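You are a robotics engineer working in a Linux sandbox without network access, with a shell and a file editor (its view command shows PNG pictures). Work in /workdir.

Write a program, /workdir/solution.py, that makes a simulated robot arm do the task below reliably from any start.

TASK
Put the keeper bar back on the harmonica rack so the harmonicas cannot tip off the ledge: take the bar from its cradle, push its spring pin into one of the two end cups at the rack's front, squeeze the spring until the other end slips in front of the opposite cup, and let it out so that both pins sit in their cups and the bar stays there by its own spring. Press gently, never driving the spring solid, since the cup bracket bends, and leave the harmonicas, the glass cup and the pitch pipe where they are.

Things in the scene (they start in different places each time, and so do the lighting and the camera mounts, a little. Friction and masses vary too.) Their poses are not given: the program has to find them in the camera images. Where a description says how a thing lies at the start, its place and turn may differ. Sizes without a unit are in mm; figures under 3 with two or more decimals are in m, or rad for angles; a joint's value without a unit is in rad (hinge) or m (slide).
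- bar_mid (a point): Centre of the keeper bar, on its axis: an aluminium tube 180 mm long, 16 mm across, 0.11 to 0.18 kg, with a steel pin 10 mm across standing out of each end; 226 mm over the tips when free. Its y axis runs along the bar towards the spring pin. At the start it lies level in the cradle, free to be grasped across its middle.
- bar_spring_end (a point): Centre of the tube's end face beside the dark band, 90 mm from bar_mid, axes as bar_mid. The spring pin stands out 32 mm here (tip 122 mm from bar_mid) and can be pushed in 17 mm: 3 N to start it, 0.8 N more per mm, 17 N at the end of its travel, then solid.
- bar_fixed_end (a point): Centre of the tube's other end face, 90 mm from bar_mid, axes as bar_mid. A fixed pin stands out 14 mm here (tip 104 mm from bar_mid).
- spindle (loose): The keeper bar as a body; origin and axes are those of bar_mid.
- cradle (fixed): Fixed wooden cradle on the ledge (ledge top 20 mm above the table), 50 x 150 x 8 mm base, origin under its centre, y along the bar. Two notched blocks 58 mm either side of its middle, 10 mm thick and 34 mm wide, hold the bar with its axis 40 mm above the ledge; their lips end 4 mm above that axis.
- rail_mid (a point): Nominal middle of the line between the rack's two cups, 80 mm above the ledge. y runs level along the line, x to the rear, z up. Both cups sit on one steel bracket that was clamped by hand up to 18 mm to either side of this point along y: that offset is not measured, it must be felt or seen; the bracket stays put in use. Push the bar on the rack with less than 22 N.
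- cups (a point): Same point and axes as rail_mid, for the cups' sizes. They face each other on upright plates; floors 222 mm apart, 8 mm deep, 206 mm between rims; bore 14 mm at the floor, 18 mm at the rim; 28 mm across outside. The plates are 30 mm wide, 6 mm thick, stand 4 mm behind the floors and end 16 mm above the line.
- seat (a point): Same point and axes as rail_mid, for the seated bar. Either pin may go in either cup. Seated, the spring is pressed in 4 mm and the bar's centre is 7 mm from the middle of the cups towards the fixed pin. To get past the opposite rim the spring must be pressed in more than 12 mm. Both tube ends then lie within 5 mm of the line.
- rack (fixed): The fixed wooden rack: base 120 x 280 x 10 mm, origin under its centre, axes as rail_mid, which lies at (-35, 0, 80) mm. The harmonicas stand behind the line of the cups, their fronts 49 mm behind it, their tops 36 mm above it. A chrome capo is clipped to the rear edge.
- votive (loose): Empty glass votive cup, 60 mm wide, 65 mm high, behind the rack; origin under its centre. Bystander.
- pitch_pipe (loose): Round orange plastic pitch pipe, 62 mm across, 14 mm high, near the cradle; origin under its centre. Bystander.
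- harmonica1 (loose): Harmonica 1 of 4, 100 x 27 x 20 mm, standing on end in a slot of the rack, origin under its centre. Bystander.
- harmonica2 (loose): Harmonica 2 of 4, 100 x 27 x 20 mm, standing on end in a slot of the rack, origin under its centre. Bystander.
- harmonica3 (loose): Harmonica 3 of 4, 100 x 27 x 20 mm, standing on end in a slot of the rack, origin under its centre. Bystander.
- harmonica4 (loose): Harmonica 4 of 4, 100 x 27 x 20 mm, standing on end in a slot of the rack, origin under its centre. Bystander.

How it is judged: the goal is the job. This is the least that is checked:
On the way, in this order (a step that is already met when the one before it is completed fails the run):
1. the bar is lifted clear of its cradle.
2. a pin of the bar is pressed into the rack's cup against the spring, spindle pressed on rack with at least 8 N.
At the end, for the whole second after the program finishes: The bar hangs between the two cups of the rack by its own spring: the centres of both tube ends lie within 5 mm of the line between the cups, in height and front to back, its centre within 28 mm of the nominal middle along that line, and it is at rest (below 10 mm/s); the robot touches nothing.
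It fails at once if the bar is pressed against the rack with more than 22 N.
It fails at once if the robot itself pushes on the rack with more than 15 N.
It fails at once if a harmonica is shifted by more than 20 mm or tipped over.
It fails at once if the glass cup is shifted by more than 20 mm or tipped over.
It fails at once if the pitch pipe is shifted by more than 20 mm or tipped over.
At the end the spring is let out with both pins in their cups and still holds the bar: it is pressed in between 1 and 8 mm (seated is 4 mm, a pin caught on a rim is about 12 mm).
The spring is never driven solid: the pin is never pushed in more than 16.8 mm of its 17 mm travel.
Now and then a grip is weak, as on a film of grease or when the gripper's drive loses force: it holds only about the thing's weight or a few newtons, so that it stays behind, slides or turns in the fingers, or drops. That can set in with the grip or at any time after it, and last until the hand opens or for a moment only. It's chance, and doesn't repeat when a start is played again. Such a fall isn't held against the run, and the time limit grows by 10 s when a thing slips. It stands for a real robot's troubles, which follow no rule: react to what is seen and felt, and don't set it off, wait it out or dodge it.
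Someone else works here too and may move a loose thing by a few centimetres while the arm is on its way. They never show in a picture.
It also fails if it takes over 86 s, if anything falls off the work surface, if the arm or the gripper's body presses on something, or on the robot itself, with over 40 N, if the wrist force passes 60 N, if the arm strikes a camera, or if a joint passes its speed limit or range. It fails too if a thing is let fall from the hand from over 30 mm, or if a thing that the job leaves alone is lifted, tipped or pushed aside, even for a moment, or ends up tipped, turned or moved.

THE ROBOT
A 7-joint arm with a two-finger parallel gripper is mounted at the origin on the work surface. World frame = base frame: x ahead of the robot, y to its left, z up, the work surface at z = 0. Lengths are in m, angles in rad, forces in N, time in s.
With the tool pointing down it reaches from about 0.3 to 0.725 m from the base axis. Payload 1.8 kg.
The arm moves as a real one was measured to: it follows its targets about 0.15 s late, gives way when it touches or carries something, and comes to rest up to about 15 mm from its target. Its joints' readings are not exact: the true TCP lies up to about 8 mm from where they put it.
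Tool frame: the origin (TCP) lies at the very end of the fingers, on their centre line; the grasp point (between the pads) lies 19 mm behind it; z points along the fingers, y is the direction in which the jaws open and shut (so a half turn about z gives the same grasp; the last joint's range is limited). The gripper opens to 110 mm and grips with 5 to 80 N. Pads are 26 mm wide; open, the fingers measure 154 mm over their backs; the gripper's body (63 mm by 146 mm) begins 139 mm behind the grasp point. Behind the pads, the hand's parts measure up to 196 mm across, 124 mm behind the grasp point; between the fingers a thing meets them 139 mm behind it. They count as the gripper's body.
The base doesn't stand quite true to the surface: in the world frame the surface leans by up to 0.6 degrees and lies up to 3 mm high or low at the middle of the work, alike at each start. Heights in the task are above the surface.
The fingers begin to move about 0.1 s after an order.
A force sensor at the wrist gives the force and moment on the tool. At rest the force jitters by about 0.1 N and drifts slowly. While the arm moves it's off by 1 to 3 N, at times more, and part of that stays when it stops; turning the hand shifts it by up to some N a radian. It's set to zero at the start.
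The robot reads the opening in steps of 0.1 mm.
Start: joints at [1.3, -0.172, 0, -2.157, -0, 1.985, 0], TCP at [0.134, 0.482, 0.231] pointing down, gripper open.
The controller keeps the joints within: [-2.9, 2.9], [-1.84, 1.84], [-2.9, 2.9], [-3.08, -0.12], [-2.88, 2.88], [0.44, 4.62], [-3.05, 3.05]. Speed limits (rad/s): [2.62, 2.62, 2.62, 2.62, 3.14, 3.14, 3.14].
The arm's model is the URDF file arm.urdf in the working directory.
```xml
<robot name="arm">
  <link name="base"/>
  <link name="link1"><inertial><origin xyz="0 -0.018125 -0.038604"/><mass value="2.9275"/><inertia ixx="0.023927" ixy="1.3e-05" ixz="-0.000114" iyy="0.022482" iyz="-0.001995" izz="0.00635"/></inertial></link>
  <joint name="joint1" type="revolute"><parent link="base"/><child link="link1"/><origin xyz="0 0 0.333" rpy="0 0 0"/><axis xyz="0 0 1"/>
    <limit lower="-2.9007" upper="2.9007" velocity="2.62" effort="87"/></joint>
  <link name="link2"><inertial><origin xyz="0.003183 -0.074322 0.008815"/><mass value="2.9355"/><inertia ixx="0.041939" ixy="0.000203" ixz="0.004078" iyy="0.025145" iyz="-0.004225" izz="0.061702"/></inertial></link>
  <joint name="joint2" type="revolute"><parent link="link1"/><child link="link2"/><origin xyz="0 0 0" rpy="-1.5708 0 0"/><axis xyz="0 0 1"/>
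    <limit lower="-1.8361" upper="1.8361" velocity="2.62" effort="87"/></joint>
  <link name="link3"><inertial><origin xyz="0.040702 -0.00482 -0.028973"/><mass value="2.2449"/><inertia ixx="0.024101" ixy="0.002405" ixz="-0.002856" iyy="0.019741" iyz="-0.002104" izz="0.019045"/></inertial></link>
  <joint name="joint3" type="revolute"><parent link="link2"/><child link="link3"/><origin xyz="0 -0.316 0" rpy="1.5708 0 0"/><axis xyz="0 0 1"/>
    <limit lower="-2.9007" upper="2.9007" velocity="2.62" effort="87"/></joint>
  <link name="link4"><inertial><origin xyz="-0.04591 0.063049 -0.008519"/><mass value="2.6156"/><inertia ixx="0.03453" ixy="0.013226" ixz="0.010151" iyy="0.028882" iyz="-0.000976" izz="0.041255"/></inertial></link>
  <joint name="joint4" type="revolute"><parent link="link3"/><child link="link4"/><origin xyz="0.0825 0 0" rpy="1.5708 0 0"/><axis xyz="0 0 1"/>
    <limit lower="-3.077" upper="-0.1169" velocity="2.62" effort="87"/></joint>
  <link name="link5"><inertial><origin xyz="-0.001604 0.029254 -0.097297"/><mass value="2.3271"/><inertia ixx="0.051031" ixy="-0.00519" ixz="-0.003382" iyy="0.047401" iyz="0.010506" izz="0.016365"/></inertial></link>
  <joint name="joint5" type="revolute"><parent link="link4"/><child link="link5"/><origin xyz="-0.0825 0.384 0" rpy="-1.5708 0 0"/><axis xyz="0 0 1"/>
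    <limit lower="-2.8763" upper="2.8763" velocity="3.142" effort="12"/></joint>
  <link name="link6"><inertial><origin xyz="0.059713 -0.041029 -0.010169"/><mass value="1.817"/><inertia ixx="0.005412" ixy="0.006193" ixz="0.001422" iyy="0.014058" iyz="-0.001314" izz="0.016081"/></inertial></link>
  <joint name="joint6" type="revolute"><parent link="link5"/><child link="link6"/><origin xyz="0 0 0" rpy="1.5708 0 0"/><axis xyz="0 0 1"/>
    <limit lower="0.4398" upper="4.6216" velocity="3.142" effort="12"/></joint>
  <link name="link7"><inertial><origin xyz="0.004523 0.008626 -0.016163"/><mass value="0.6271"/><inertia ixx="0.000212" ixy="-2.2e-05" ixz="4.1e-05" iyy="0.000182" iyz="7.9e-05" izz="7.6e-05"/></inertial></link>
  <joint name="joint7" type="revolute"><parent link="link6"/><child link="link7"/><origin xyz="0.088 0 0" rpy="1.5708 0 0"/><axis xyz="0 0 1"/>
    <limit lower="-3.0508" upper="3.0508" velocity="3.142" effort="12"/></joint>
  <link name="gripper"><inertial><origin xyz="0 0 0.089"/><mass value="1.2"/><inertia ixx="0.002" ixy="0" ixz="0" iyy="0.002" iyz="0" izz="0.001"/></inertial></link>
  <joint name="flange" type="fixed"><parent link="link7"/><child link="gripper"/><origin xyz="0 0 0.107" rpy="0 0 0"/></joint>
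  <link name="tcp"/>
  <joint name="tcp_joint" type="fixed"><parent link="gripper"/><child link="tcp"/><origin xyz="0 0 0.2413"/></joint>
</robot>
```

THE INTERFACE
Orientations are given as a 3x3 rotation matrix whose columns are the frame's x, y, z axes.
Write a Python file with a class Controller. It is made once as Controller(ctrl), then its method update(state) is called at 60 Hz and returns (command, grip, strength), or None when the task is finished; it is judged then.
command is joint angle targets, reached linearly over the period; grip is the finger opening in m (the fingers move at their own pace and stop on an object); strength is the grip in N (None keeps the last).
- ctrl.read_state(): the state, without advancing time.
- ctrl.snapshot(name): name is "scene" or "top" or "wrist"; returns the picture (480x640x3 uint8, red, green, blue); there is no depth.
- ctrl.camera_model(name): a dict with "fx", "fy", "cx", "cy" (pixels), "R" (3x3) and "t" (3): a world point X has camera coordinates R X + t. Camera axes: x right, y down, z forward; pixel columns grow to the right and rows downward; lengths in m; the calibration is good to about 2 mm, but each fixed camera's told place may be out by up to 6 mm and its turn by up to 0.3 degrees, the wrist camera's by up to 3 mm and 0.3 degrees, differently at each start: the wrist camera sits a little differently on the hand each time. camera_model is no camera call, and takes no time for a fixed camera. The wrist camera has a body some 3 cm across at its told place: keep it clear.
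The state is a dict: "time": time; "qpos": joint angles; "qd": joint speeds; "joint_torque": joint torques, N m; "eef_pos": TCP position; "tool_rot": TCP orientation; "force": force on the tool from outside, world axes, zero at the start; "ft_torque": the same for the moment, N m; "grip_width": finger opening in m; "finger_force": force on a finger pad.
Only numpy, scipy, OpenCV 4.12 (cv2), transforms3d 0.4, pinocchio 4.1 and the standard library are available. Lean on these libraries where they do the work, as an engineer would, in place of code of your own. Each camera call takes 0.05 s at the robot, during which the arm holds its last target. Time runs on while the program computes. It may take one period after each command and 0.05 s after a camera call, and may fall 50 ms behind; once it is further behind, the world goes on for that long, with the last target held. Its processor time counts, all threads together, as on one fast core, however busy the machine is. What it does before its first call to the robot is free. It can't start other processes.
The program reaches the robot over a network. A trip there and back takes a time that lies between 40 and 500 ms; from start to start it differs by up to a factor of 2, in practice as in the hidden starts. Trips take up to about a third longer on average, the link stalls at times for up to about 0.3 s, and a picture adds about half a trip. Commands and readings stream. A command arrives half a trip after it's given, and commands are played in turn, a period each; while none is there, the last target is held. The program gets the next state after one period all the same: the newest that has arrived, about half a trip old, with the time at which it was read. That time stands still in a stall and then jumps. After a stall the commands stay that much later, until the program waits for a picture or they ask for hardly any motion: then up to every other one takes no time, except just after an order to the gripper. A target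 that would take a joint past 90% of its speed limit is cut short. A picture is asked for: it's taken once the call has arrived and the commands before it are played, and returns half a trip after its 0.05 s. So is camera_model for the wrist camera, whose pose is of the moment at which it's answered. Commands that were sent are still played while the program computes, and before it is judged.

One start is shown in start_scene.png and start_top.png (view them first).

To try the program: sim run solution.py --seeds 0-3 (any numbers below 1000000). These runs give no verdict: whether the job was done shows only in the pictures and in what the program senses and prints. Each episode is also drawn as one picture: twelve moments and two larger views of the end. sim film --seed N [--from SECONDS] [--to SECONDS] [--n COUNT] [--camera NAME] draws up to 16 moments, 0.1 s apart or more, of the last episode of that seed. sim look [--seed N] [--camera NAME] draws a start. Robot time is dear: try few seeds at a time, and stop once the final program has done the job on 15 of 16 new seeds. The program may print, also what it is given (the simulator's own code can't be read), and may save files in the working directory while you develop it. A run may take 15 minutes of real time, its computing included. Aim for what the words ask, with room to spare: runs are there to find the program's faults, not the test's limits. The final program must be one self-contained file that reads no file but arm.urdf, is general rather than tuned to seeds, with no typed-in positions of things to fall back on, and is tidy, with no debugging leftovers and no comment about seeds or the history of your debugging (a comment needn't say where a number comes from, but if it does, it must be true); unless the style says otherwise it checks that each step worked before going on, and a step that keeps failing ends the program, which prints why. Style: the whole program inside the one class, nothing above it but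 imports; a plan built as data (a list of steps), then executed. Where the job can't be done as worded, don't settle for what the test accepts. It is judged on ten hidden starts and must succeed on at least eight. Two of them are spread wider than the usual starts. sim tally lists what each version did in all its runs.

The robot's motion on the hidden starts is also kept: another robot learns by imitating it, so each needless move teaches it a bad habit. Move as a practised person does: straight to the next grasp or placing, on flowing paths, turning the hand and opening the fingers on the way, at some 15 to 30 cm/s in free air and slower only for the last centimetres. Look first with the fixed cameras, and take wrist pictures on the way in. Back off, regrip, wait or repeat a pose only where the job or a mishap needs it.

View /workdir/start_scene.png

View /workdir/start_top.png

```bash
cd /workdir; ls -la; sim --help; sim run --help; sim look --help; sim film --help; nproc; python -V
```

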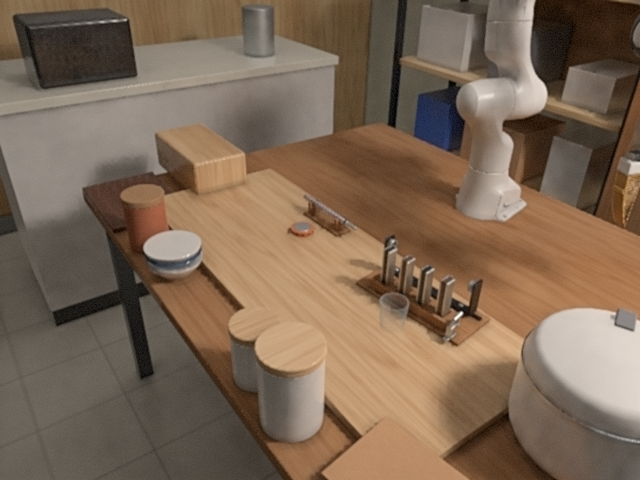

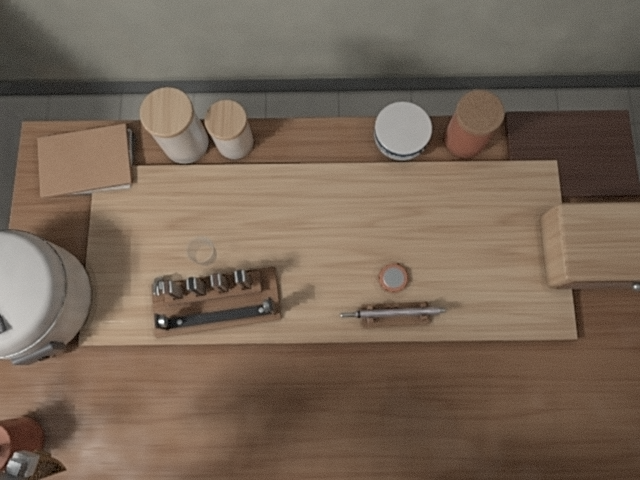

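```text
total 840
drwxr-xr-x  3 agent agent   4096 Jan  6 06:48 .
drwxr-xr-x 23 root  root    4096 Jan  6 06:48 ..
-rw-r--r--  1 agent agent   3548 Jan  1  1970 arm.urdf
drwxr-xr-x  2 agent agent   4096 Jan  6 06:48 pics
-rw-r--r--  1 agent agent 419587 Jan  1  1970 start_scene.png
-rw-r--r--  1 agent agent 421226 Jan  1  1970 start_top.png
usage: sim [-h] {run,look,film,tally} ...

positional arguments:
  {run,look,film,tally}

options:
  -h, --help            show this help message and exit
usage: sim run [-h] [--seeds SEEDS] [--film] program

positional arguments:
  program

options:
  -h, --help     show this help message and exit
  --seeds SEEDS
  --film
usage: sim look [-h] [--seed SEED] [--camera CAMERA]

options:
  -h, --help       show this help message and exit
  --seed SEED
  --camera CAMERA
usage: sim film [-h] [--seed SEED] [--from START] [--to STOP] [--n N]
                [--camera CAMERA]

options:
  -h, --help       show this help message and exit
  --seed SEED
  --from START
  --to STOP
  --n N
  --camera CAMERA
4
Python 3.13.15
```

```bash
cd /workdir; ls pics; for s in 0 1 2 3 4 5; do sim look --seed $s --camera top; done; sim look --seed 0 --camera wrist; sim look --seed 0; ls pics; sim tally
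```

```text
picture: /workdir/pics/look_1.png
picture: /workdir/pics/look_2.png
picture: /workdir/pics/look_3.png
picture: /workdir/pics/look_4.png
picture: /workdir/pics/look_5.png
picture: /workdir/pics/look_6.png
picture: /workdir/pics/look_7.png
picture: /workdir/pics/look_8.png
look_1.png
look_2.png
look_3.png
look_4.png
look_5.png
look_6.png
look_7.png
look_8.png
no runs yet
```

```bash
cd /workdir; python -c "
import cv2,numpy as np
I=[cv2.imread(f'pics/look_{i}.png') for i in range(1,9)]
print([i.shape for i in I])
cv2.imwrite('m.png',np.vstack([np.hstack(I[0:3]),np.hstack(I[3:6])]))
"
```

View /workdir/m.png

View /workdir/pics/look_7.png

```text
[(480, 640, 3), (480, 640, 3), (480, 640, 3), (480, 640, 3), (480, 640, 3), (480, 640, 3), (480, 640, 3), (480, 640, 3)]
```

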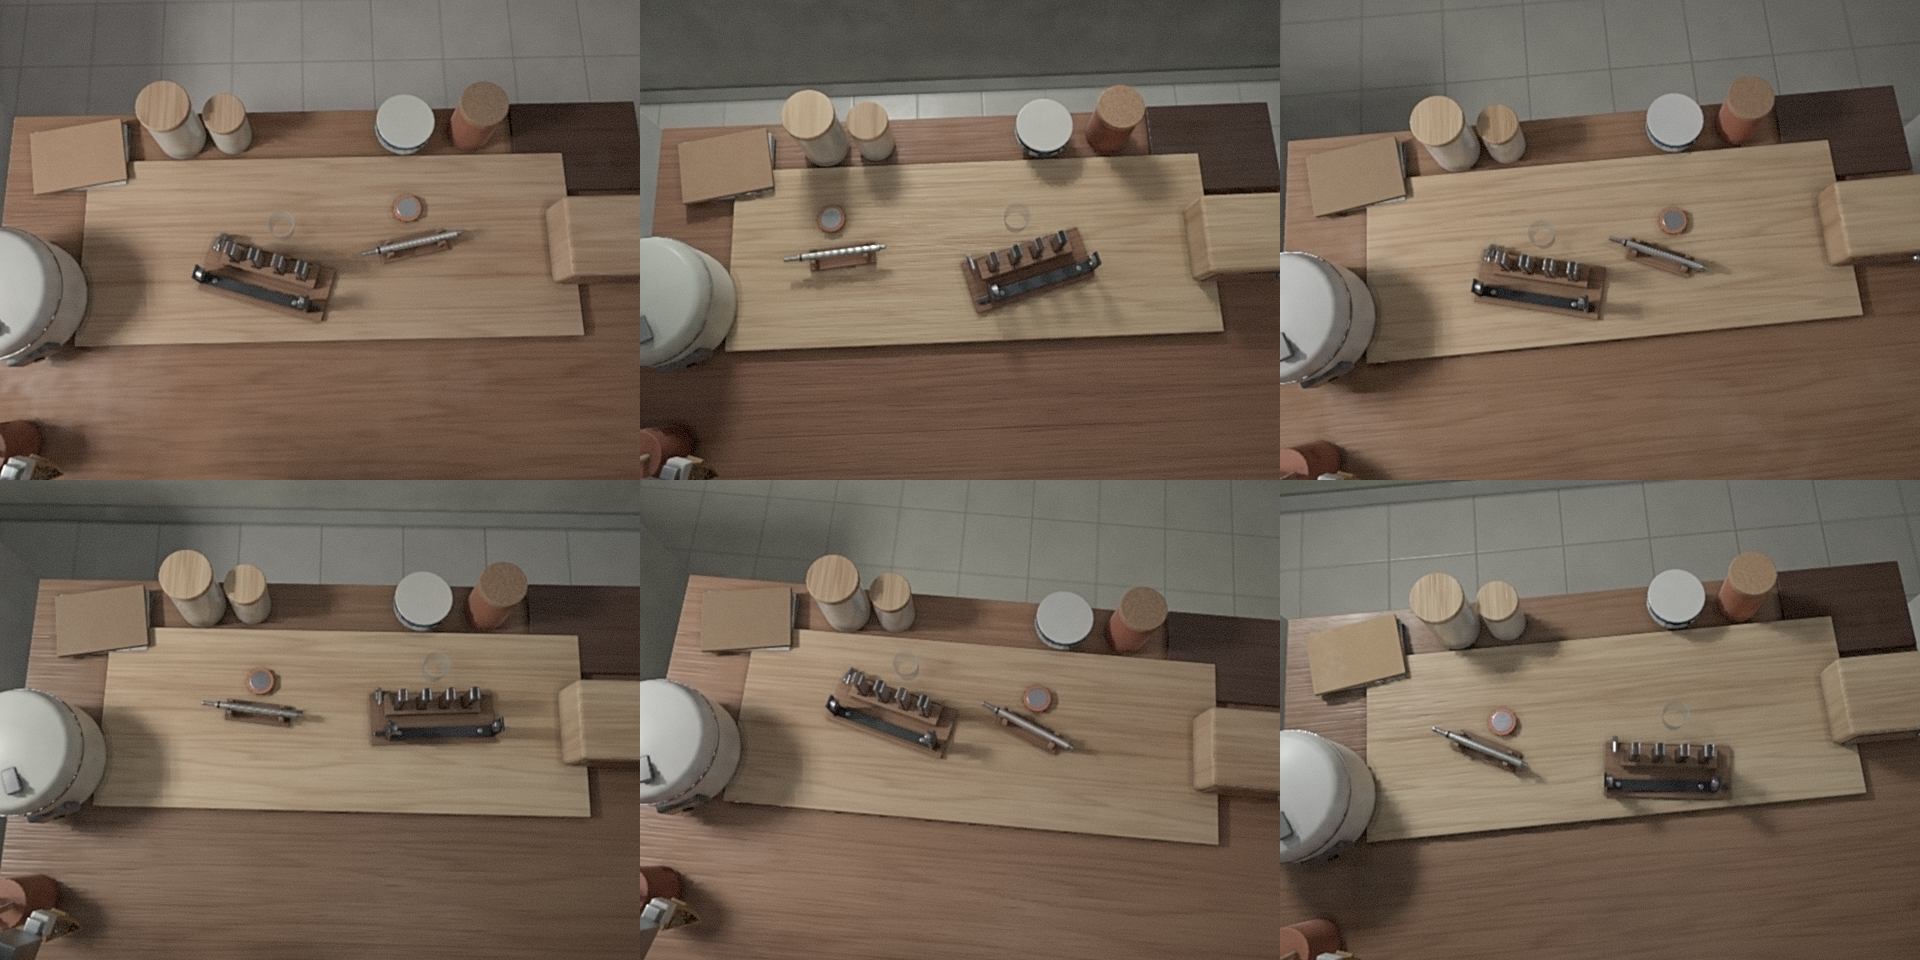

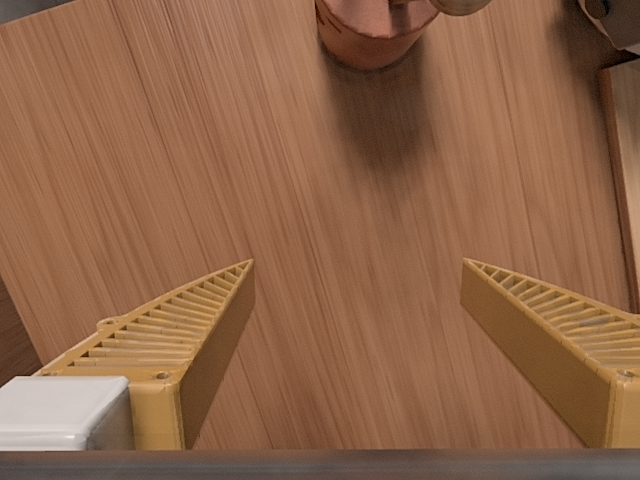

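```bash
cd /workdir; mkdir -p data; cat > probe0.py <<'E'
import numpy as np, pickle, time, os
class Controller:
    def __init__(s, ctrl):
        s.c=ctrl; d={}
        d['s0']=ctrl.read_state(); print(d['s0'])
        for n in ('top','scene','wrist'):
            d[n]=ctrl.snapshot(n); print(n, ctrl.read_state()['time']); d[n+'_m']=ctrl.camera_model(n); print(d[n+'_m'],ctrl.read_state()['time'])
        k=len([f for f in os.listdir('/workdir/data') if f.startswith('p0_')])
        pickle.dump(d,open(f'/workdir/data/p0_{k}.pk','wb'))
    def update(s,st): return None
E
sim run probe0.py --seeds 0-3; ls data pics
```

```text
seed 0: ran (2.03 s)
  peaks (forces smoothed over 0.04 s; joint_speed as a share of its limit): {'wrist_N': 0.09, 'joint_speed': 0.0}
  printed:
    {'time': 0.0, 'qpos': array([ 1.29999888e+00, -1.68501531e-01,  1.49820096e-05, -2.15614205e+00,
           -6.01235776e-08,  1.98541393e+00,  2.38407470e-06]), 'qd': array([-0.00300195, -0.00124719, -0.00240865, -0.00058008,  0.0014043 ,
            0.00496795,  0.00014377]), 'joint_torque': array([ -0.21196697, -27.829295  ,  -0.38876694,  25.50113244,
             0.73810526,   2.7115063 ,  -0.07503337]), 'eef_pos': array([0.133765  , 0.48185971, 0.22982806]), 'tool_rot': array([[ 2.67487292e-01,  9.63561206e-01, -5.93105847e-04],
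           [ 9.63558815e-01, -2.67487950e-01, -2.14614013e-03],
           [-2.22658604e-03,  2.57284591e-06, -9.99997521e-01]]), 'force': array([0., 0., 0.]), 'ft_torque': array([-0.00248049, -0.00160448, -0.00373106]), 'finger_force': 0.0, 'grip_width': 0.11052300000000001}
    top 0.1583
    {'fx': 543.3329179938326, 'fy': 543.3329179938326, 'cx': 327.4085570667569, 'cy': 242.7134780775668, 'R': array([[-2.42877271e-02, -9.99693248e-01, -4.84927470e-03],
           [-9.75864198e-01,  2.47612656e-02, -2.16969920e-01],
           [ 2.17023438e-01, -5.37472630e-04, -9.76166245e-01]]), 't': array([0.01602452, 0.60949041, 1.10355996])} 0.1583
    scene 0.3667
    {'fx': 538.807305496644, 'fy': 538.807305496644, 'cx': 327.66157259896437, 'cy': 239.93389642495694, 'R': array([[-0.80989783,  0.58636529,  0.01553222],
           [ 0.30030746,  0.43724511, -0.84772174],
           [-0.50386599, -0.68190355, -0.53021374]]), 't': array([ 0.46450589, -0.11212   ,  1.6058215 ])} 0.3667
    wrist 0.5667
    {'fx': 431.38404217891406, 'fy': 431.38404217891406, 'cx': 324.18157211323796, 'cy': 237.969062919864, 'R': array([[ 9.63717211e-01, -2.66925339e-01,  6.90702579e-06],
           [-2.60736962e-01, -9.41368924e-01,  2.14104612e-01],
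           [-5.71434442e-02, -2.06338101e-01, -9.76810737e-01]]), 't': array([0.01714372, 0.46013188, 0.56420088])} 0.6833
seed 1: ran (2.2 s)
  peaks (forces smoothed over 0.04 s; joint_speed as a share of its limit): {'wrist_N': 0.09, 'joint_speed': 0.0}
  printed:
    {'time': 0.0, 'qpos': array([ 1.30000034e+00, -1.68500195e-01,  1.29480752e-05, -2.15614350e+00,
            3.51869878e-07,  1.98541779e+00, -4.98653014e-07]), 'qd': array([-2.54963120e-03, -9.84544537e-05,  3.49273947e-03,  2.09582366e-03,
            1.79257079e-03,  2.62005707e-03,  1.02994478e-03]), 'joint_torque': array([ -0.20957893, -27.81152576,  -0.38022462,  25.52228474,
             0.75393388,   2.71833093,  -0.07531159]), 'eef_pos': array([0.13376527, 0.48186024, 0.22982704]), 'tool_rot': array([[ 2.67485201e-01,  9.63561786e-01, -5.93513016e-04],
           [ 9.63559398e-01, -2.67485860e-01, -2.14491731e-03],
           [-2.22551670e-03,  1.84859462e-06, -9.99997524e-01]]), 'force': array([0., 0., 0.]), 'ft_torque': array([ 0.00368184, -0.00842389,  0.00249229]), 'finger_force': 0.0, 'grip_width': 0.11052300000000001}
    top 0.1833
    {'fx': 543.3329179938326, 'fy': 543.3329179938326, 'cx': 327.4085570667569, 'cy': 242.7134780775668, 'R': array([[-0.03873998, -0.99917277, -0.01236898],
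           [-0.97368635,  0.04052797, -0.22425961],
           [ 0.22457539,  0.0033557 , -0.97445094]]), 't': array([0.04035596, 0.60493053, 1.12332031])} 0.1833
    scene 0.45
    {'fx': 538.807305496644, 'fy': 538.807305496644, 'cx': 327.66157259896437, 'cy': 239.93389642495694, 'R': array([[-0.79927288,  0.60081891,  0.01339788],
           [ 0.30348519,  0.42276976, -0.8539101 ],
           [-0.51870956, -0.67844112, -0.52024805]]), 't': array([ 0.45590048, -0.12333335,  1.58028629])} 0.45
    wrist 0.7
    {'fx': 431.38404217891406, 'fy': 431.38404217891406, 'cx': 324.18157211323796, 'cy': 237.969062919864, 'R': array([[ 9.63717141e-01, -2.66925592e-01,  6.88590422e-06],
           [-2.60737200e-01, -9.41368839e-01,  2.14104699e-01],
           [-5.71435412e-02, -2.06338163e-01, -9.76810718e-01]]), 't': array([0.01713886, 0.46013108, 0.56420164])} 0.8333
seed 2: ran (2.38 s)
  peaks (forces smoothed over 0.04 s; joint_speed as a share of its limit): {'wrist_N': 0.09, 'joint_speed': 0.0}
  printed:
    {'time': 0.0, 'qpos': array([ 1.30000230e+00, -1.68500145e-01,  1.38860895e-05, -2.15614218e+00,
           -1.23488585e-06,  1.98541896e+00,  4.73314874e-07]), 'qd': array([ 2.01941946e-03,  1.13568455e-03,  2.00674232e-03, -2.83510022e-03,
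            1.41072844e-03,  1.04177685e-03,  7.37958825e-05]), 'joint_torque': array([ -0.21228753, -27.82783591,  -0.40678215,  25.50093862,
             0.74297333,   2.71271227,  -0.09425362]), 'eef_pos': array([0.13376459, 0.48186143, 0.22982774]), 'tool_rot': array([[ 2.67482741e-01,  9.63562470e-01, -5.91304305e-04],
           [ 9.63560087e-01, -2.67483394e-01, -2.14300247e-03],
           [-2.22308084e-03,  3.45894724e-06, -9.99997529e-01]]), 'force': array([0., 0., 0.]), 'ft_torque': array([ 0.00092726,  0.00483757, -0.00263472]), 'finger_force': 0.0, 'grip_width': 0.11052300000000001}
    top 0.2167
    {'fx': 543.3329179938326, 'fy': 543.3329179938326, 'cx': 327.4085570667569, 'cy': 242.7134780775668, 'R': array([[-9.67882770e-02, -9.95304827e-01,  5.75709136e-04],
           [-9.70665477e-01,  9.42642881e-02, -2.21184936e-01],
           [ 2.20092165e-01, -2.19669298e-02, -9.75231712e-01]]), 't': array([0.06198349, 0.6101766 , 1.12909954])} 0.2167
    scene 0.5083
    {'fx': 538.807305496644, 'fy': 538.807305496644, 'cx': 327.66157259896437, 'cy': 239.93389642495694, 'R': array([[-0.80410933,  0.59428163, -0.01541203],
           [ 0.31969137,  0.41041922, -0.85402195],
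           [-0.50120416, -0.69165411, -0.52000864]]), 't': array([ 0.48527804, -0.12857961,  1.60988703])} 0.5083
    wrist 0.8167
    {'fx': 431.38404217891406, 'fy': 431.38404217891406, 'cx': 324.18157211323796, 'cy': 237.969062919864, 'R': array([[ 9.63717171e-01, -2.66925483e-01,  6.78993738e-06],
           [-2.60737087e-01, -9.41368923e-01,  2.14104467e-01],
           [-5.71435465e-02, -2.06337922e-01, -9.76810768e-01]]), 't': array([0.01713432, 0.46013229, 0.56420253])} 1.0
seed 3: ran (2.09 s)
  peaks (forces smoothed over 0.04 s; joint_speed as a share of its limit): {'wrist_N': 0.09, 'joint_speed': 0.0}
  printed:
    {'time': 0.0, 'qpos': array([ 1.30000089e+00, -1.68500407e-01,  1.24294010e-05, -2.15614235e+00,
            2.31478528e-06,  1.98541702e+00,  9.33204822e-07]), 'qd': array([ 4.04825337e-04,  1.74615924e-03, -4.57358453e-04, -2.11491194e-03,
           -8.78532229e-05, -1.60989092e-03, -3.29577792e-04]), 'joint_torque': array([ -0.19424712, -27.82024783,  -0.39750503,  25.48471081,
             0.74251137,   2.72302598,  -0.07160307]), 'eef_pos': array([0.13376477, 0.48186063, 0.22982762]), 'tool_rot': array([[ 2.67487307e-01,  9.63561200e-01, -5.95168990e-04],
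           [ 9.63558815e-01, -2.67487969e-01, -2.14384114e-03],
           [-2.22492269e-03, -3.00328235e-08, -9.99997525e-01]]), 'force': array([0., 0., 0.]), 'ft_torque': array([-0.00245043, -0.00340654, -0.00520919]), 'finger_force': 0.0, 'grip_width': 0.11052300000000001}
    top 0.1667
    {'fx': 543.3329179938326, 'fy': 543.3329179938326, 'cx': 327.4085570667569, 'cy': 242.7134780775668, 'R': array([[ 0.02292959, -0.9996999 , -0.00862174],
           [-0.98144088, -0.02086677, -0.19062626],
           [ 0.19038914,  0.01283271, -0.98162482]]), 't': array([0.01451797, 0.59210051, 1.14488002])} 0.1667
    scene 0.3917
    {'fx': 538.807305496644, 'fy': 538.807305496644, 'cx': 327.66157259896437, 'cy': 239.93389642495694, 'R': array([[-8.05033691e-01,  5.93229047e-01, -2.30267771e-04],
           [ 3.10807083e-01,  4.21445988e-01, -8.51928540e-01],
           [-5.05291711e-01, -6.85902746e-01, -5.23658009e-01]]), 't': array([ 0.48473479, -0.12099487,  1.60224833])} 0.3917
    wrist 0.6167
    {'fx': 431.38404217891406, 'fy': 431.38404217891406, 'cx': 324.18157211323796, 'cy': 237.969062919864, 'R': array([[ 9.63717302e-01, -2.66925012e-01,  6.92181115e-06],
           [-2.60736650e-01, -9.41369027e-01,  2.14104539e-01],
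           [-5.71433406e-02, -2.06338053e-01, -9.76810753e-01]]), 't': array([0.01714098, 0.46013074, 0.56420121])} 0.7333
4 run
data:
p0_0.pk
p0_1.pk
p0_2.pk
p0_3.pk

pics:
look_1.png
look_2.png
look_3.png
look_4.png
look_5.png
look_6.png
look_7.png
look_8.png
```

```bash
cd /workdir; cat > util.py <<'E'
import numpy as np, cv2, pickle
def load(f): return pickle.load(open(f,'rb'))
def proj(m,X):
    c=np.asarray(X)@m['R'].T+m['t']; return np.stack([m['fx']*c[...,0]/c[...,2]+m['cx'],m['fy']*c[...,1]/c[...,2]+m['cy']],-1)
def ortho(im,m,z,x0,x1,y0,y1,res):
    xs=np.arange(x1,x0,-res); ys=np.arange(y1,y0,-res)
    X=np.stack([*np.meshgrid(xs,ys,indexing='ij'),np.full((len(xs),len(ys)),z)],-1)
    uv=proj(m,X).astype(np.float32); return cv2.remap(im,uv[...,0],uv[...,1],cv2.INTER_CUBIC)
def save(f,im): cv2.imwrite(f,im[...,::-1])
E
python -c "
from util import *
np.set_printoptions(precision=4,suppress=True)
o=[]
for k in range(4):
    d=load(f'data/p0_{k}.pk')
    for n in ('top','scene'): print(n,-d[n+'_m']['R'].T@d[n+'_m']['t'])
    m=d['wrist_m'];s=d['s0'];print(s['tool_rot'].T@(-m['R'].T@m['t']-s['eef_pos']),'\n',s['tool_rot'].T@m['R'].T)
    o.append(ortho(d['top'],d['top_m'],0.03,0.35,0.8,-0.5,0.5,0.001))
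save('m.png',np.vstack([np.hstack(o[:2]),np.hstack(o[2:])]))
"
```

View /workdir/m.png

```text
top [0.3628 0.0122 1.2368]
scene [1.2374 0.8624 0.7361]
[ 0.0697 -0.0175 -0.2229] 
 [[ 0.0006 -0.9773 -0.2119]
 [ 1.      0.0006  0.0001]
 [-0.     -0.2119  0.9773]]
top [0.3557 0.0015 1.2096]
scene [1.219  0.8717 0.7492]
[ 0.0697 -0.0175 -0.2229] 
 [[ 0.0006 -0.9773 -0.2119]
 [ 1.      0.0006  0.0001]
 [-0.     -0.2119  0.9773]]
top [0.3383 0.012  1.2308]
scene [1.2215 0.8504 0.7107]
[ 0.0697 -0.0175 -0.2229] 
 [[ 0.0006 -0.9773 -0.2119]
 [ 1.      0.0006  0.0001]
 [-0.     -0.2119  0.9773]]
top [0.3498 0.029  1.2361]
scene [1.2382 0.8779 0.7348]
[ 0.0697 -0.0175 -0.2229] 
 [[ 0.0006 -0.9773 -0.2119]
 [ 1.      0.0006  0.0001]
 [-0.     -0.2119  0.9773]]
```

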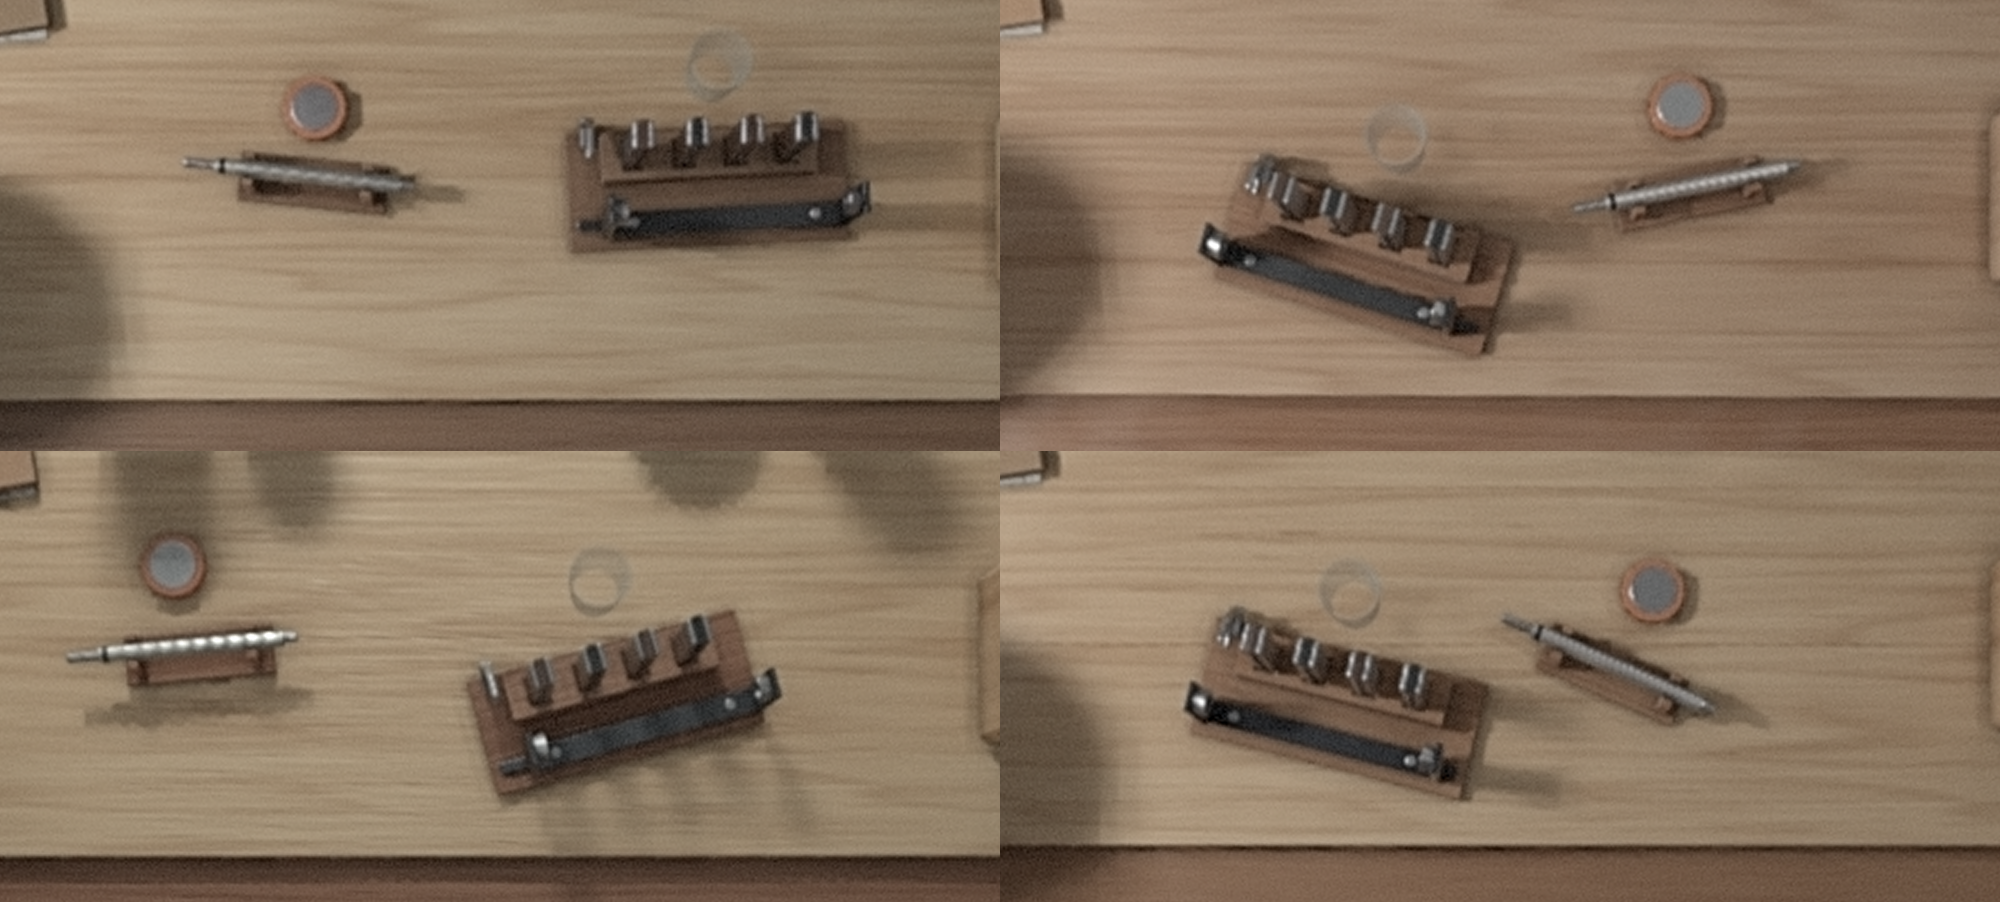

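```bash
cd /workdir; cat > coarse.py <<'E'
from util import *
import time
RES=0.003
def plan_view(im,m,z):
    xs=np.arange(0.28,0.80,RES); ys=np.arange(-0.52,0.52,RES)
    X=np.stack([*np.meshgrid(xs,ys,indexing='ij'),np.full((len(xs),len(ys)),z)],-1)
    uv=proj(m,X).astype(np.float32)
    return cv2.remap(im,uv[...,0],uv[...,1],cv2.INTER_LINEAR,borderMode=cv2.BORDER_REPLICATE).astype(np.float32),X
def stripe(feat,X,length,width,yaws):
    n=int(length/2/RES)+6
    gx,gy=np.meshgrid(*[np.arange(-n,n+1)*RES]*2,indexing='ij')
    best=(-9,)
    for a in yaws:
        u=gx*np.cos(a)+gy*np.sin(a); v=-gx*np.sin(a)+gy*np.cos(a)
        def band(c,w):
            k=np.clip((w/2-abs(u-c))/RES+.5,0,1)*np.clip((length/2-abs(v))/RES+.5,0,1); return (k/k.sum()).astype(np.float32)
        mid=band(0,width)
        r=np.minimum(*[cv2.filter2D(feat,-1,mid-band(s*(width/2+0.009),0.008)) for s in(-1,1)])
        i=np.unravel_index(r.argmax(),r.shape)
        if r[i]>best[0]: best=(r[i],X[i],a)
    return best
def feats(v):
    warm=(v[...,0]-v[...,2])/(v[...,0]+v[...,2]+10)
    return np.clip(1-warm/0.2,0,1), v.mean(-1)/np.median(v.mean(-1))
def detect(im,m):
    yaws=np.radians(np.arange(-90,90,4))
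    v,X=plan_view(im,m,0.033); g,l=feats(v)
    r=stripe(g*np.clip((0.7-l)/0.3,0,1),X,0.22,0.028,yaws)
    v,X=plan_view(im,m,0.06); g,l=feats(v)
    d=X-r[1]; u=d[...,0]*np.cos(r[2])+d[...,1]*np.sin(r[2]); w=-d[...,0]*np.sin(r[2])+d[...,1]*np.cos(r[2])
    g[(u>-0.03)&(u<0.12)&(abs(w)<0.16)]=0
    b=stripe(g,X,0.22,0.014,yaws)
    return r,b
if __name__=='__main__':
  o=[]
  for k in range(4):
    d=load(f'data/p0_{k}.pk'); t=time.process_time(); print(detect(d['top'],d['top_m']),time.process_time()-t)
    v,X=plan_view(d['top'],d['top_m'],0.033); g,l=feats(v); o.append(np.hstack([g,g*np.clip((0.7-l)/0.3,0,1)])[::-1,::-1])
  cv2.imwrite('m.png',cv2.resize(np.vstack(o)*255,None,fx=2,fy=2))
E
python coarse.py
```

View /workdir/m.png

```text
((np.float32(0.6708975), array([ 0.583, -0.238,  0.033]), np.float64(0.03490658503988659)), (np.float32(0.553709), array([0.619, 0.197, 0.06 ]), np.float64(-0.10471975511965978))) 0.8832673519999998
((np.float32(0.464847), array([0.517, 0.176, 0.033]), np.float64(-0.3141592653589793)), (np.float32(0.62490606), array([ 0.607, -0.181,  0.06 ]), np.float64(0.17453292519943295))) 0.8089766040000002
((np.float32(0.68734497), array([ 0.523, -0.148,  0.033]), np.float64(0.24434609527920614)), (np.float32(0.61007345), array([0.598, 0.311, 0.06 ]), np.float64(0.10471975511965978))) 0.8299403599999997
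((np.float32(0.61113304), array([0.514, 0.188, 0.033]), np.float64(-0.24434609527920614)), (np.float32(0.54890114), array([ 0.58 , -0.112,  0.06 ]), np.float64(-0.4537856055185257))) 0.7242328749999998
[ WARN:0@3.328] global loadsave.cpp:1063 imwrite_ Unsupported depth image for selected encoder is fallbacked to CV_8U.
```

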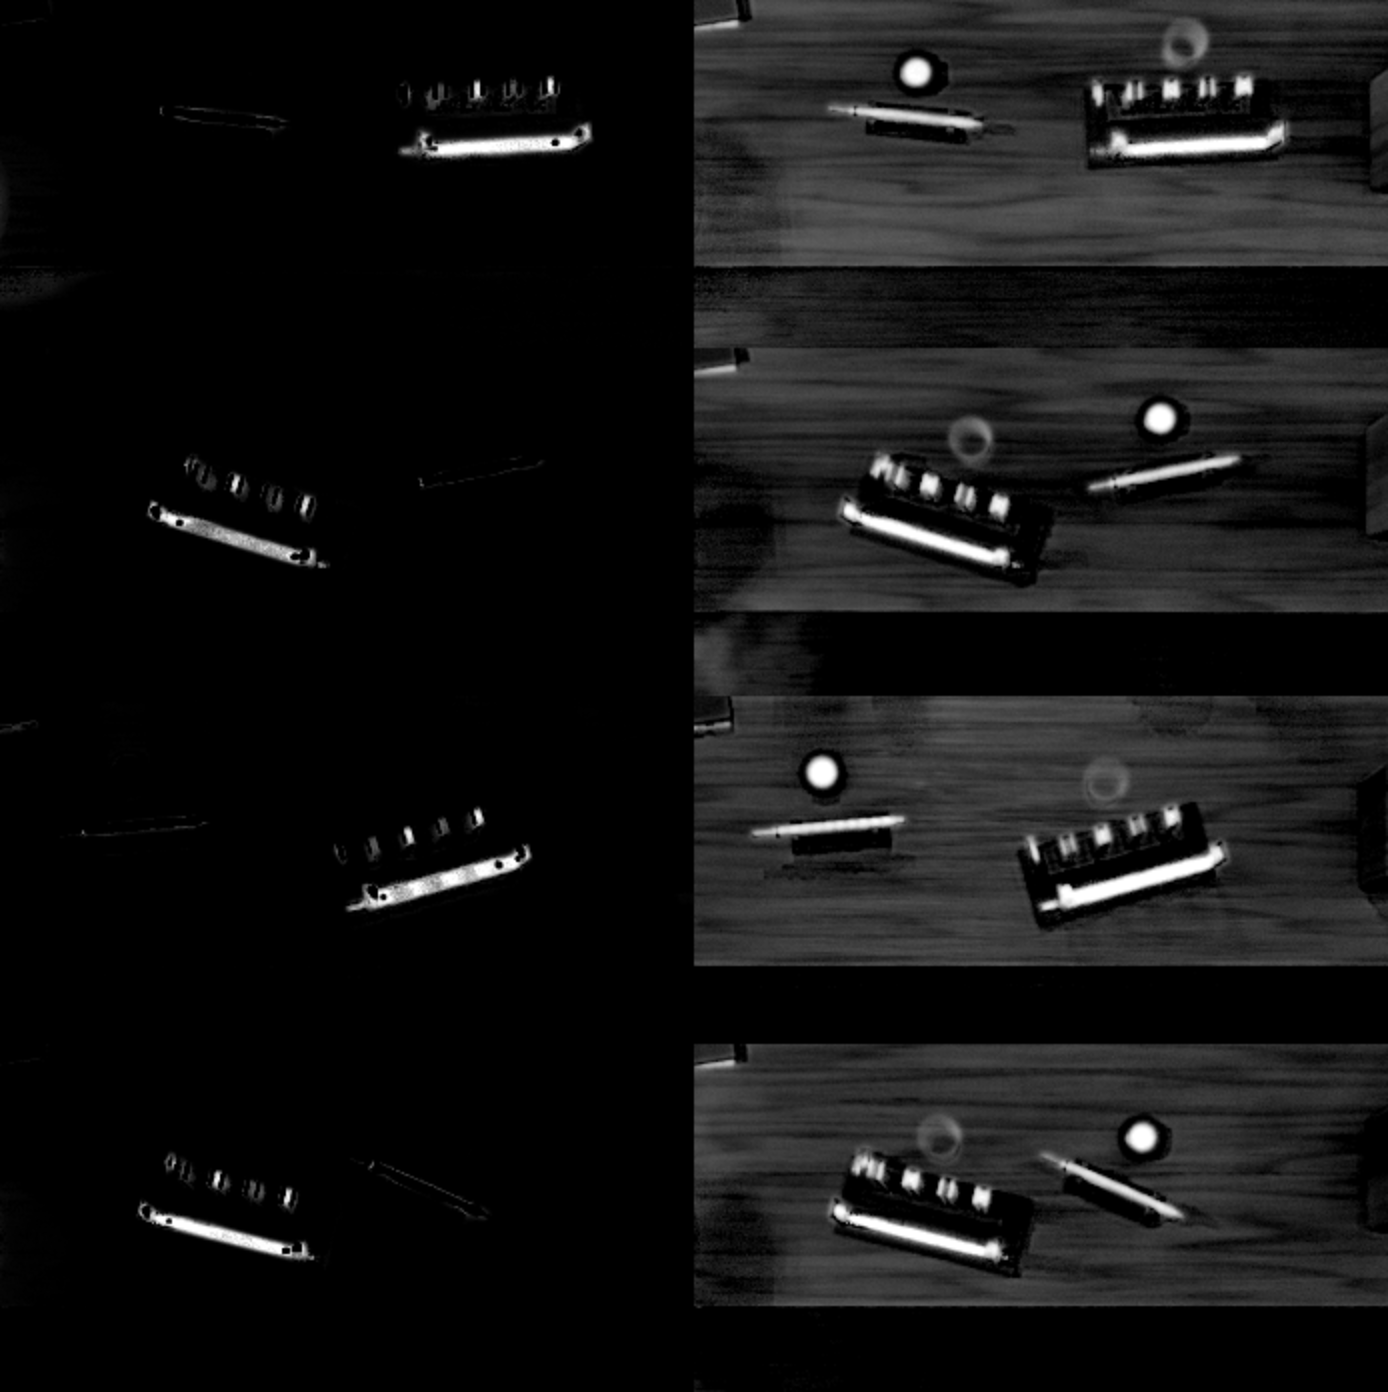

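```bash
cd /workdir; cat > probe1.py <<'E'
import numpy as np, pickle, time, os, cv2, pinocchio as pin
from scipy.spatial.transform import Rotation as Rot
E
sed -n '/^def proj/,/^def ortho/p' util.py | head -2 >> probe1.py; sed -n '3,/^if __name/p' coarse.py | head -n -1 >> probe1.py; cat >> probe1.py <<'E'
class Controller:
    def __init__(s, ctrl):
        s.m=pin.buildModelFromUrdf('arm.urdf'); s.d=s.m.createData(); s.f=s.m.getFrameId('tcp')
        s.c=ctrl; s.st=ctrl.read_state(); s.q=s.st['qpos'].copy(); s.g=0.11; s.log=[]; s.pics=[]; s.tag=''
        s.gen=s.run()
    def fk(s,q):
        pin.framesForwardKinematics(s.m,s.d,q); T=s.d.oMf[s.f]; return T.translation.copy(),T.rotation.copy()
    def ik(s,p,R):
        q=s.q.copy()
        for i in range(3):
            a,B=s.fk(q); e=np.r_[p-a,pin.log3(R@B.T)]
            J=pin.computeFrameJacobian(s.m,s.d,q,s.f,pin.LOCAL_WORLD_ALIGNED); k=[0,1,3,4,5,6]
            q[k]+=np.linalg.solve(J[:,k],e)
        return q
    def move(s,p,R,T,wait=0):
        a,B=s.fk(s.q); w=pin.log3(R@B.T); n=int(T*60)
        for i in range(1,n+1):
            u=i/n; u=u*u*u*(10-15*u+6*u*u); s.q=s.ik(a+(p-a)*u,pin.exp3(w*u)@B); yield
        for i in range(int(wait*60)): yield
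    def line(s,d,T,wait=0):
        a,B=s.fk(s.q); n=int(T*60)
        for i in range(1,n+1): s.q=s.ik(a+np.array(d)*i/n,B); yield
        for i in range(int(wait*60)): yield
    def pic(s,tag,n='wrist'):
        im=s.c.snapshot(n); st=s.c.read_state(); s.pics.append(dict(tag=tag,im=im,st=st,m=s.c.camera_model(n))); return s.pics[-1]
    def run(s):
        P=s.pic('top','top'); r,b=detect(P['im'],P['m']); print(r,b); s.r,s.b=r,b
        def Rt(a): 
            x=np.array([-np.sin(a),np.cos(a),0]); z=np.array([0,0,-1.]); return np.c_[x,np.cross(z,x),z]
        Rb,Rr=Rt(b[2]),Rt(r[2]); pb=b[1]-0.009*Rb[:,0]; pr=r[1]*[1,1,0]+[0,0,.1]; Z=np.array([0,0,1.])
        s.g=0.06
        yield from s.move(pb+Z*0.10,Rb,2.5,.6); s.pic('bar10')
        yield from s.move(pb+Z*0.05,Rb,.7,.5); s.pic('bar5')
        a=s.fk(s.q)[0]-s.st['eef_pos']; print(a)
        yield from s.move(pb-Z*0.015+a,Rb,.8,.5); s.pic('bar0')
        s.g=0
        for i in range(60): yield
        s.pic('held')
        yield from s.move(pb+Z*0.12,Rb,1,.3); s.pic('lift')
        yield from s.move(pr+Z*0.08-Rr[:,1]*0.04,Rr,1.8,.5); s.pic('rack8f')
        yield from s.move(pr+Z*0.08,Rr,.6,.5); s.pic('rack8')
        yield from s.move(pr+Z*0.035,Rr,.6,.5); s.pic('rack3')
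        yield from s.move(pr+Z*0.035-Rr[:,1]*0.05,Rr,.6,.5); s.pic('rack3f')
        yield from s.move(pr-Z*0.01-Rr[:,1]*0.05,Rr,.6,.5); s.pic('rack0f')
        yield from s.move(pr+Z*0.06,Rr,1,.5)
        for d in (Rr[:,0],Rr[:,1],Z):
            s.tag='ramp'
            yield from s.line(d*0.015,1.5,.4); yield from s.line(-d*0.015,1.5,.4)
        s.tag=''
        yield from s.move(pb+Z*0.1,Rb,1.8,0)
        yield from s.move(pb-Z*0.012+a,Rb,1,.3)
        s.g=0.06
        for i in range(40): yield
    def update(s,st):
        s.st=st
        try: next(s.gen)
        except StopIteration:
            pickle.dump(dict(log=s.log,pics=s.pics,r=s.r,b=s.b),open('/workdir/data/p1.pk','wb')); return None
        s.log.append(dict(st,cmd=s.q.copy(),cp=s.fk(s.q)[0],tag=s.tag))
        return s.q,s.g,50
E
sim run probe1.py --seeds 0; python -c "
from util import *
d=load('data/p1.pk');I=[p['im'] for p in d['pics'][1:]];print([p['tag'] for p in d['pics']])
save('m.png',np.vstack([np.hstack([I[0],I[1],I[2]]),np.hstack([I[3],I[5],I[6]]),np.hstack(I[7:10])]))"; python -c "import matplotlib"
```

View /workdir/m.png

```text
seed 0: ran (36.56 s, 0.47 s of it while the program computed)
  peaks (forces smoothed over 0.04 s; joint_speed as a share of its limit): {'wrist_N': 16.19, 'joint_speed': 0.6}
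  printed:
    (np.float32(0.464847), array([0.517, 0.176, 0.033]), np.float64(-0.3141592653589793)) (np.float32(0.62490606), array([ 0.607, -0.181,  0.06 ]), np.float64(0.17453292519943295))
    [ 0.00493542 -0.00014922  0.00495604]
seed 0 drawn, picture: /workdir/pics/film_5_0.png
1 run
['top', 'bar10', 'bar5', 'bar0', 'held', 'lift', 'rack8f', 'rack8', 'rack3', 'rack3f', 'rack0f']
Traceback (most recent call last):
  File "<string>", line 1, in <module>
    import matplotlib
ModuleNotFoundError: No module named 'matplotlib'
```

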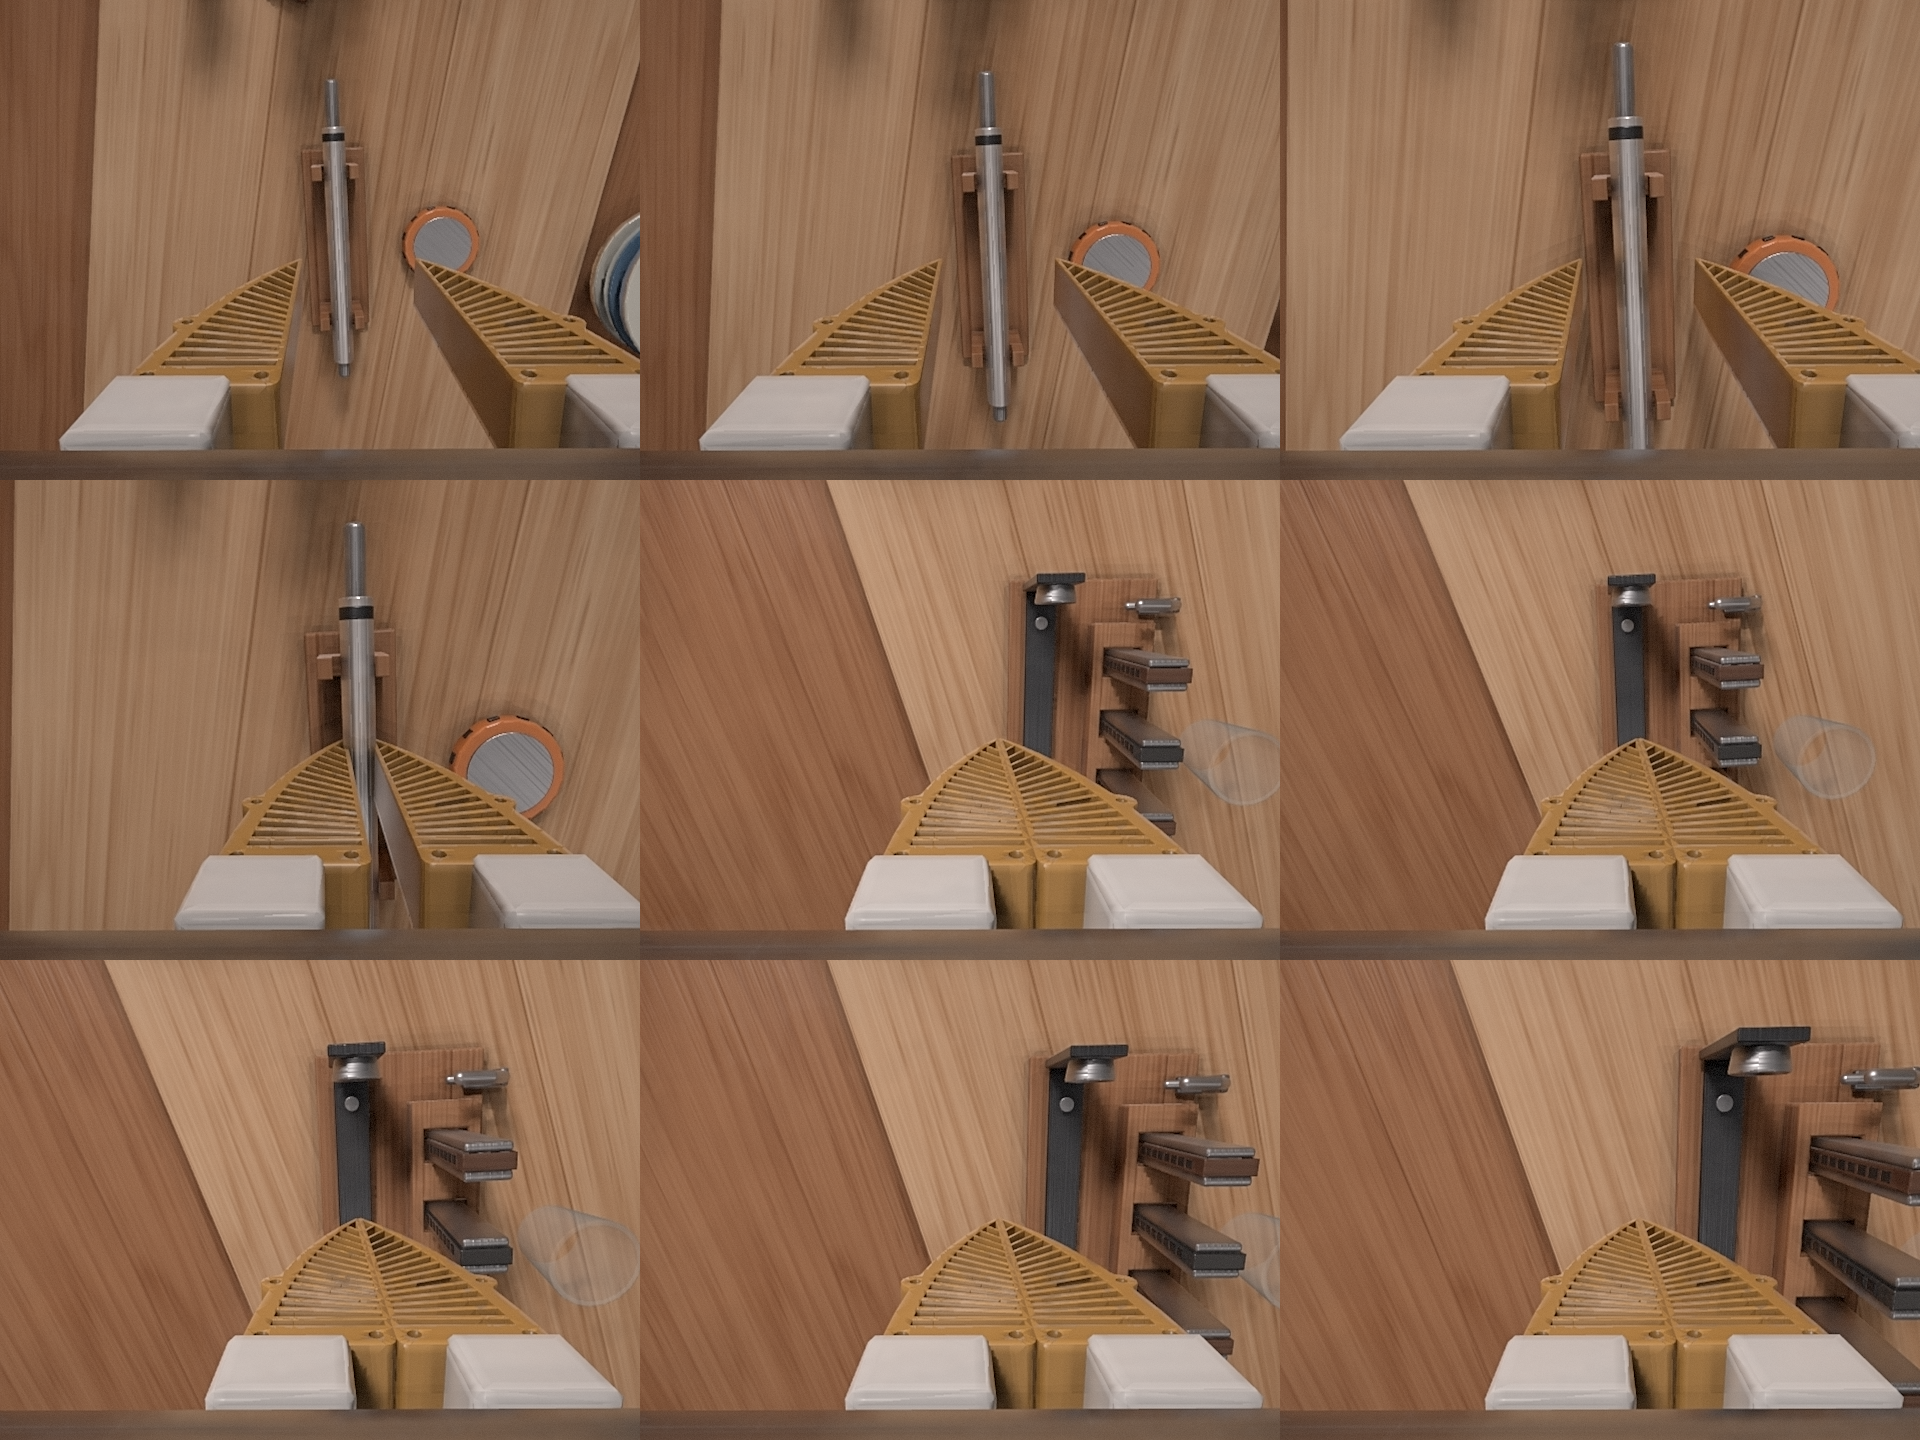

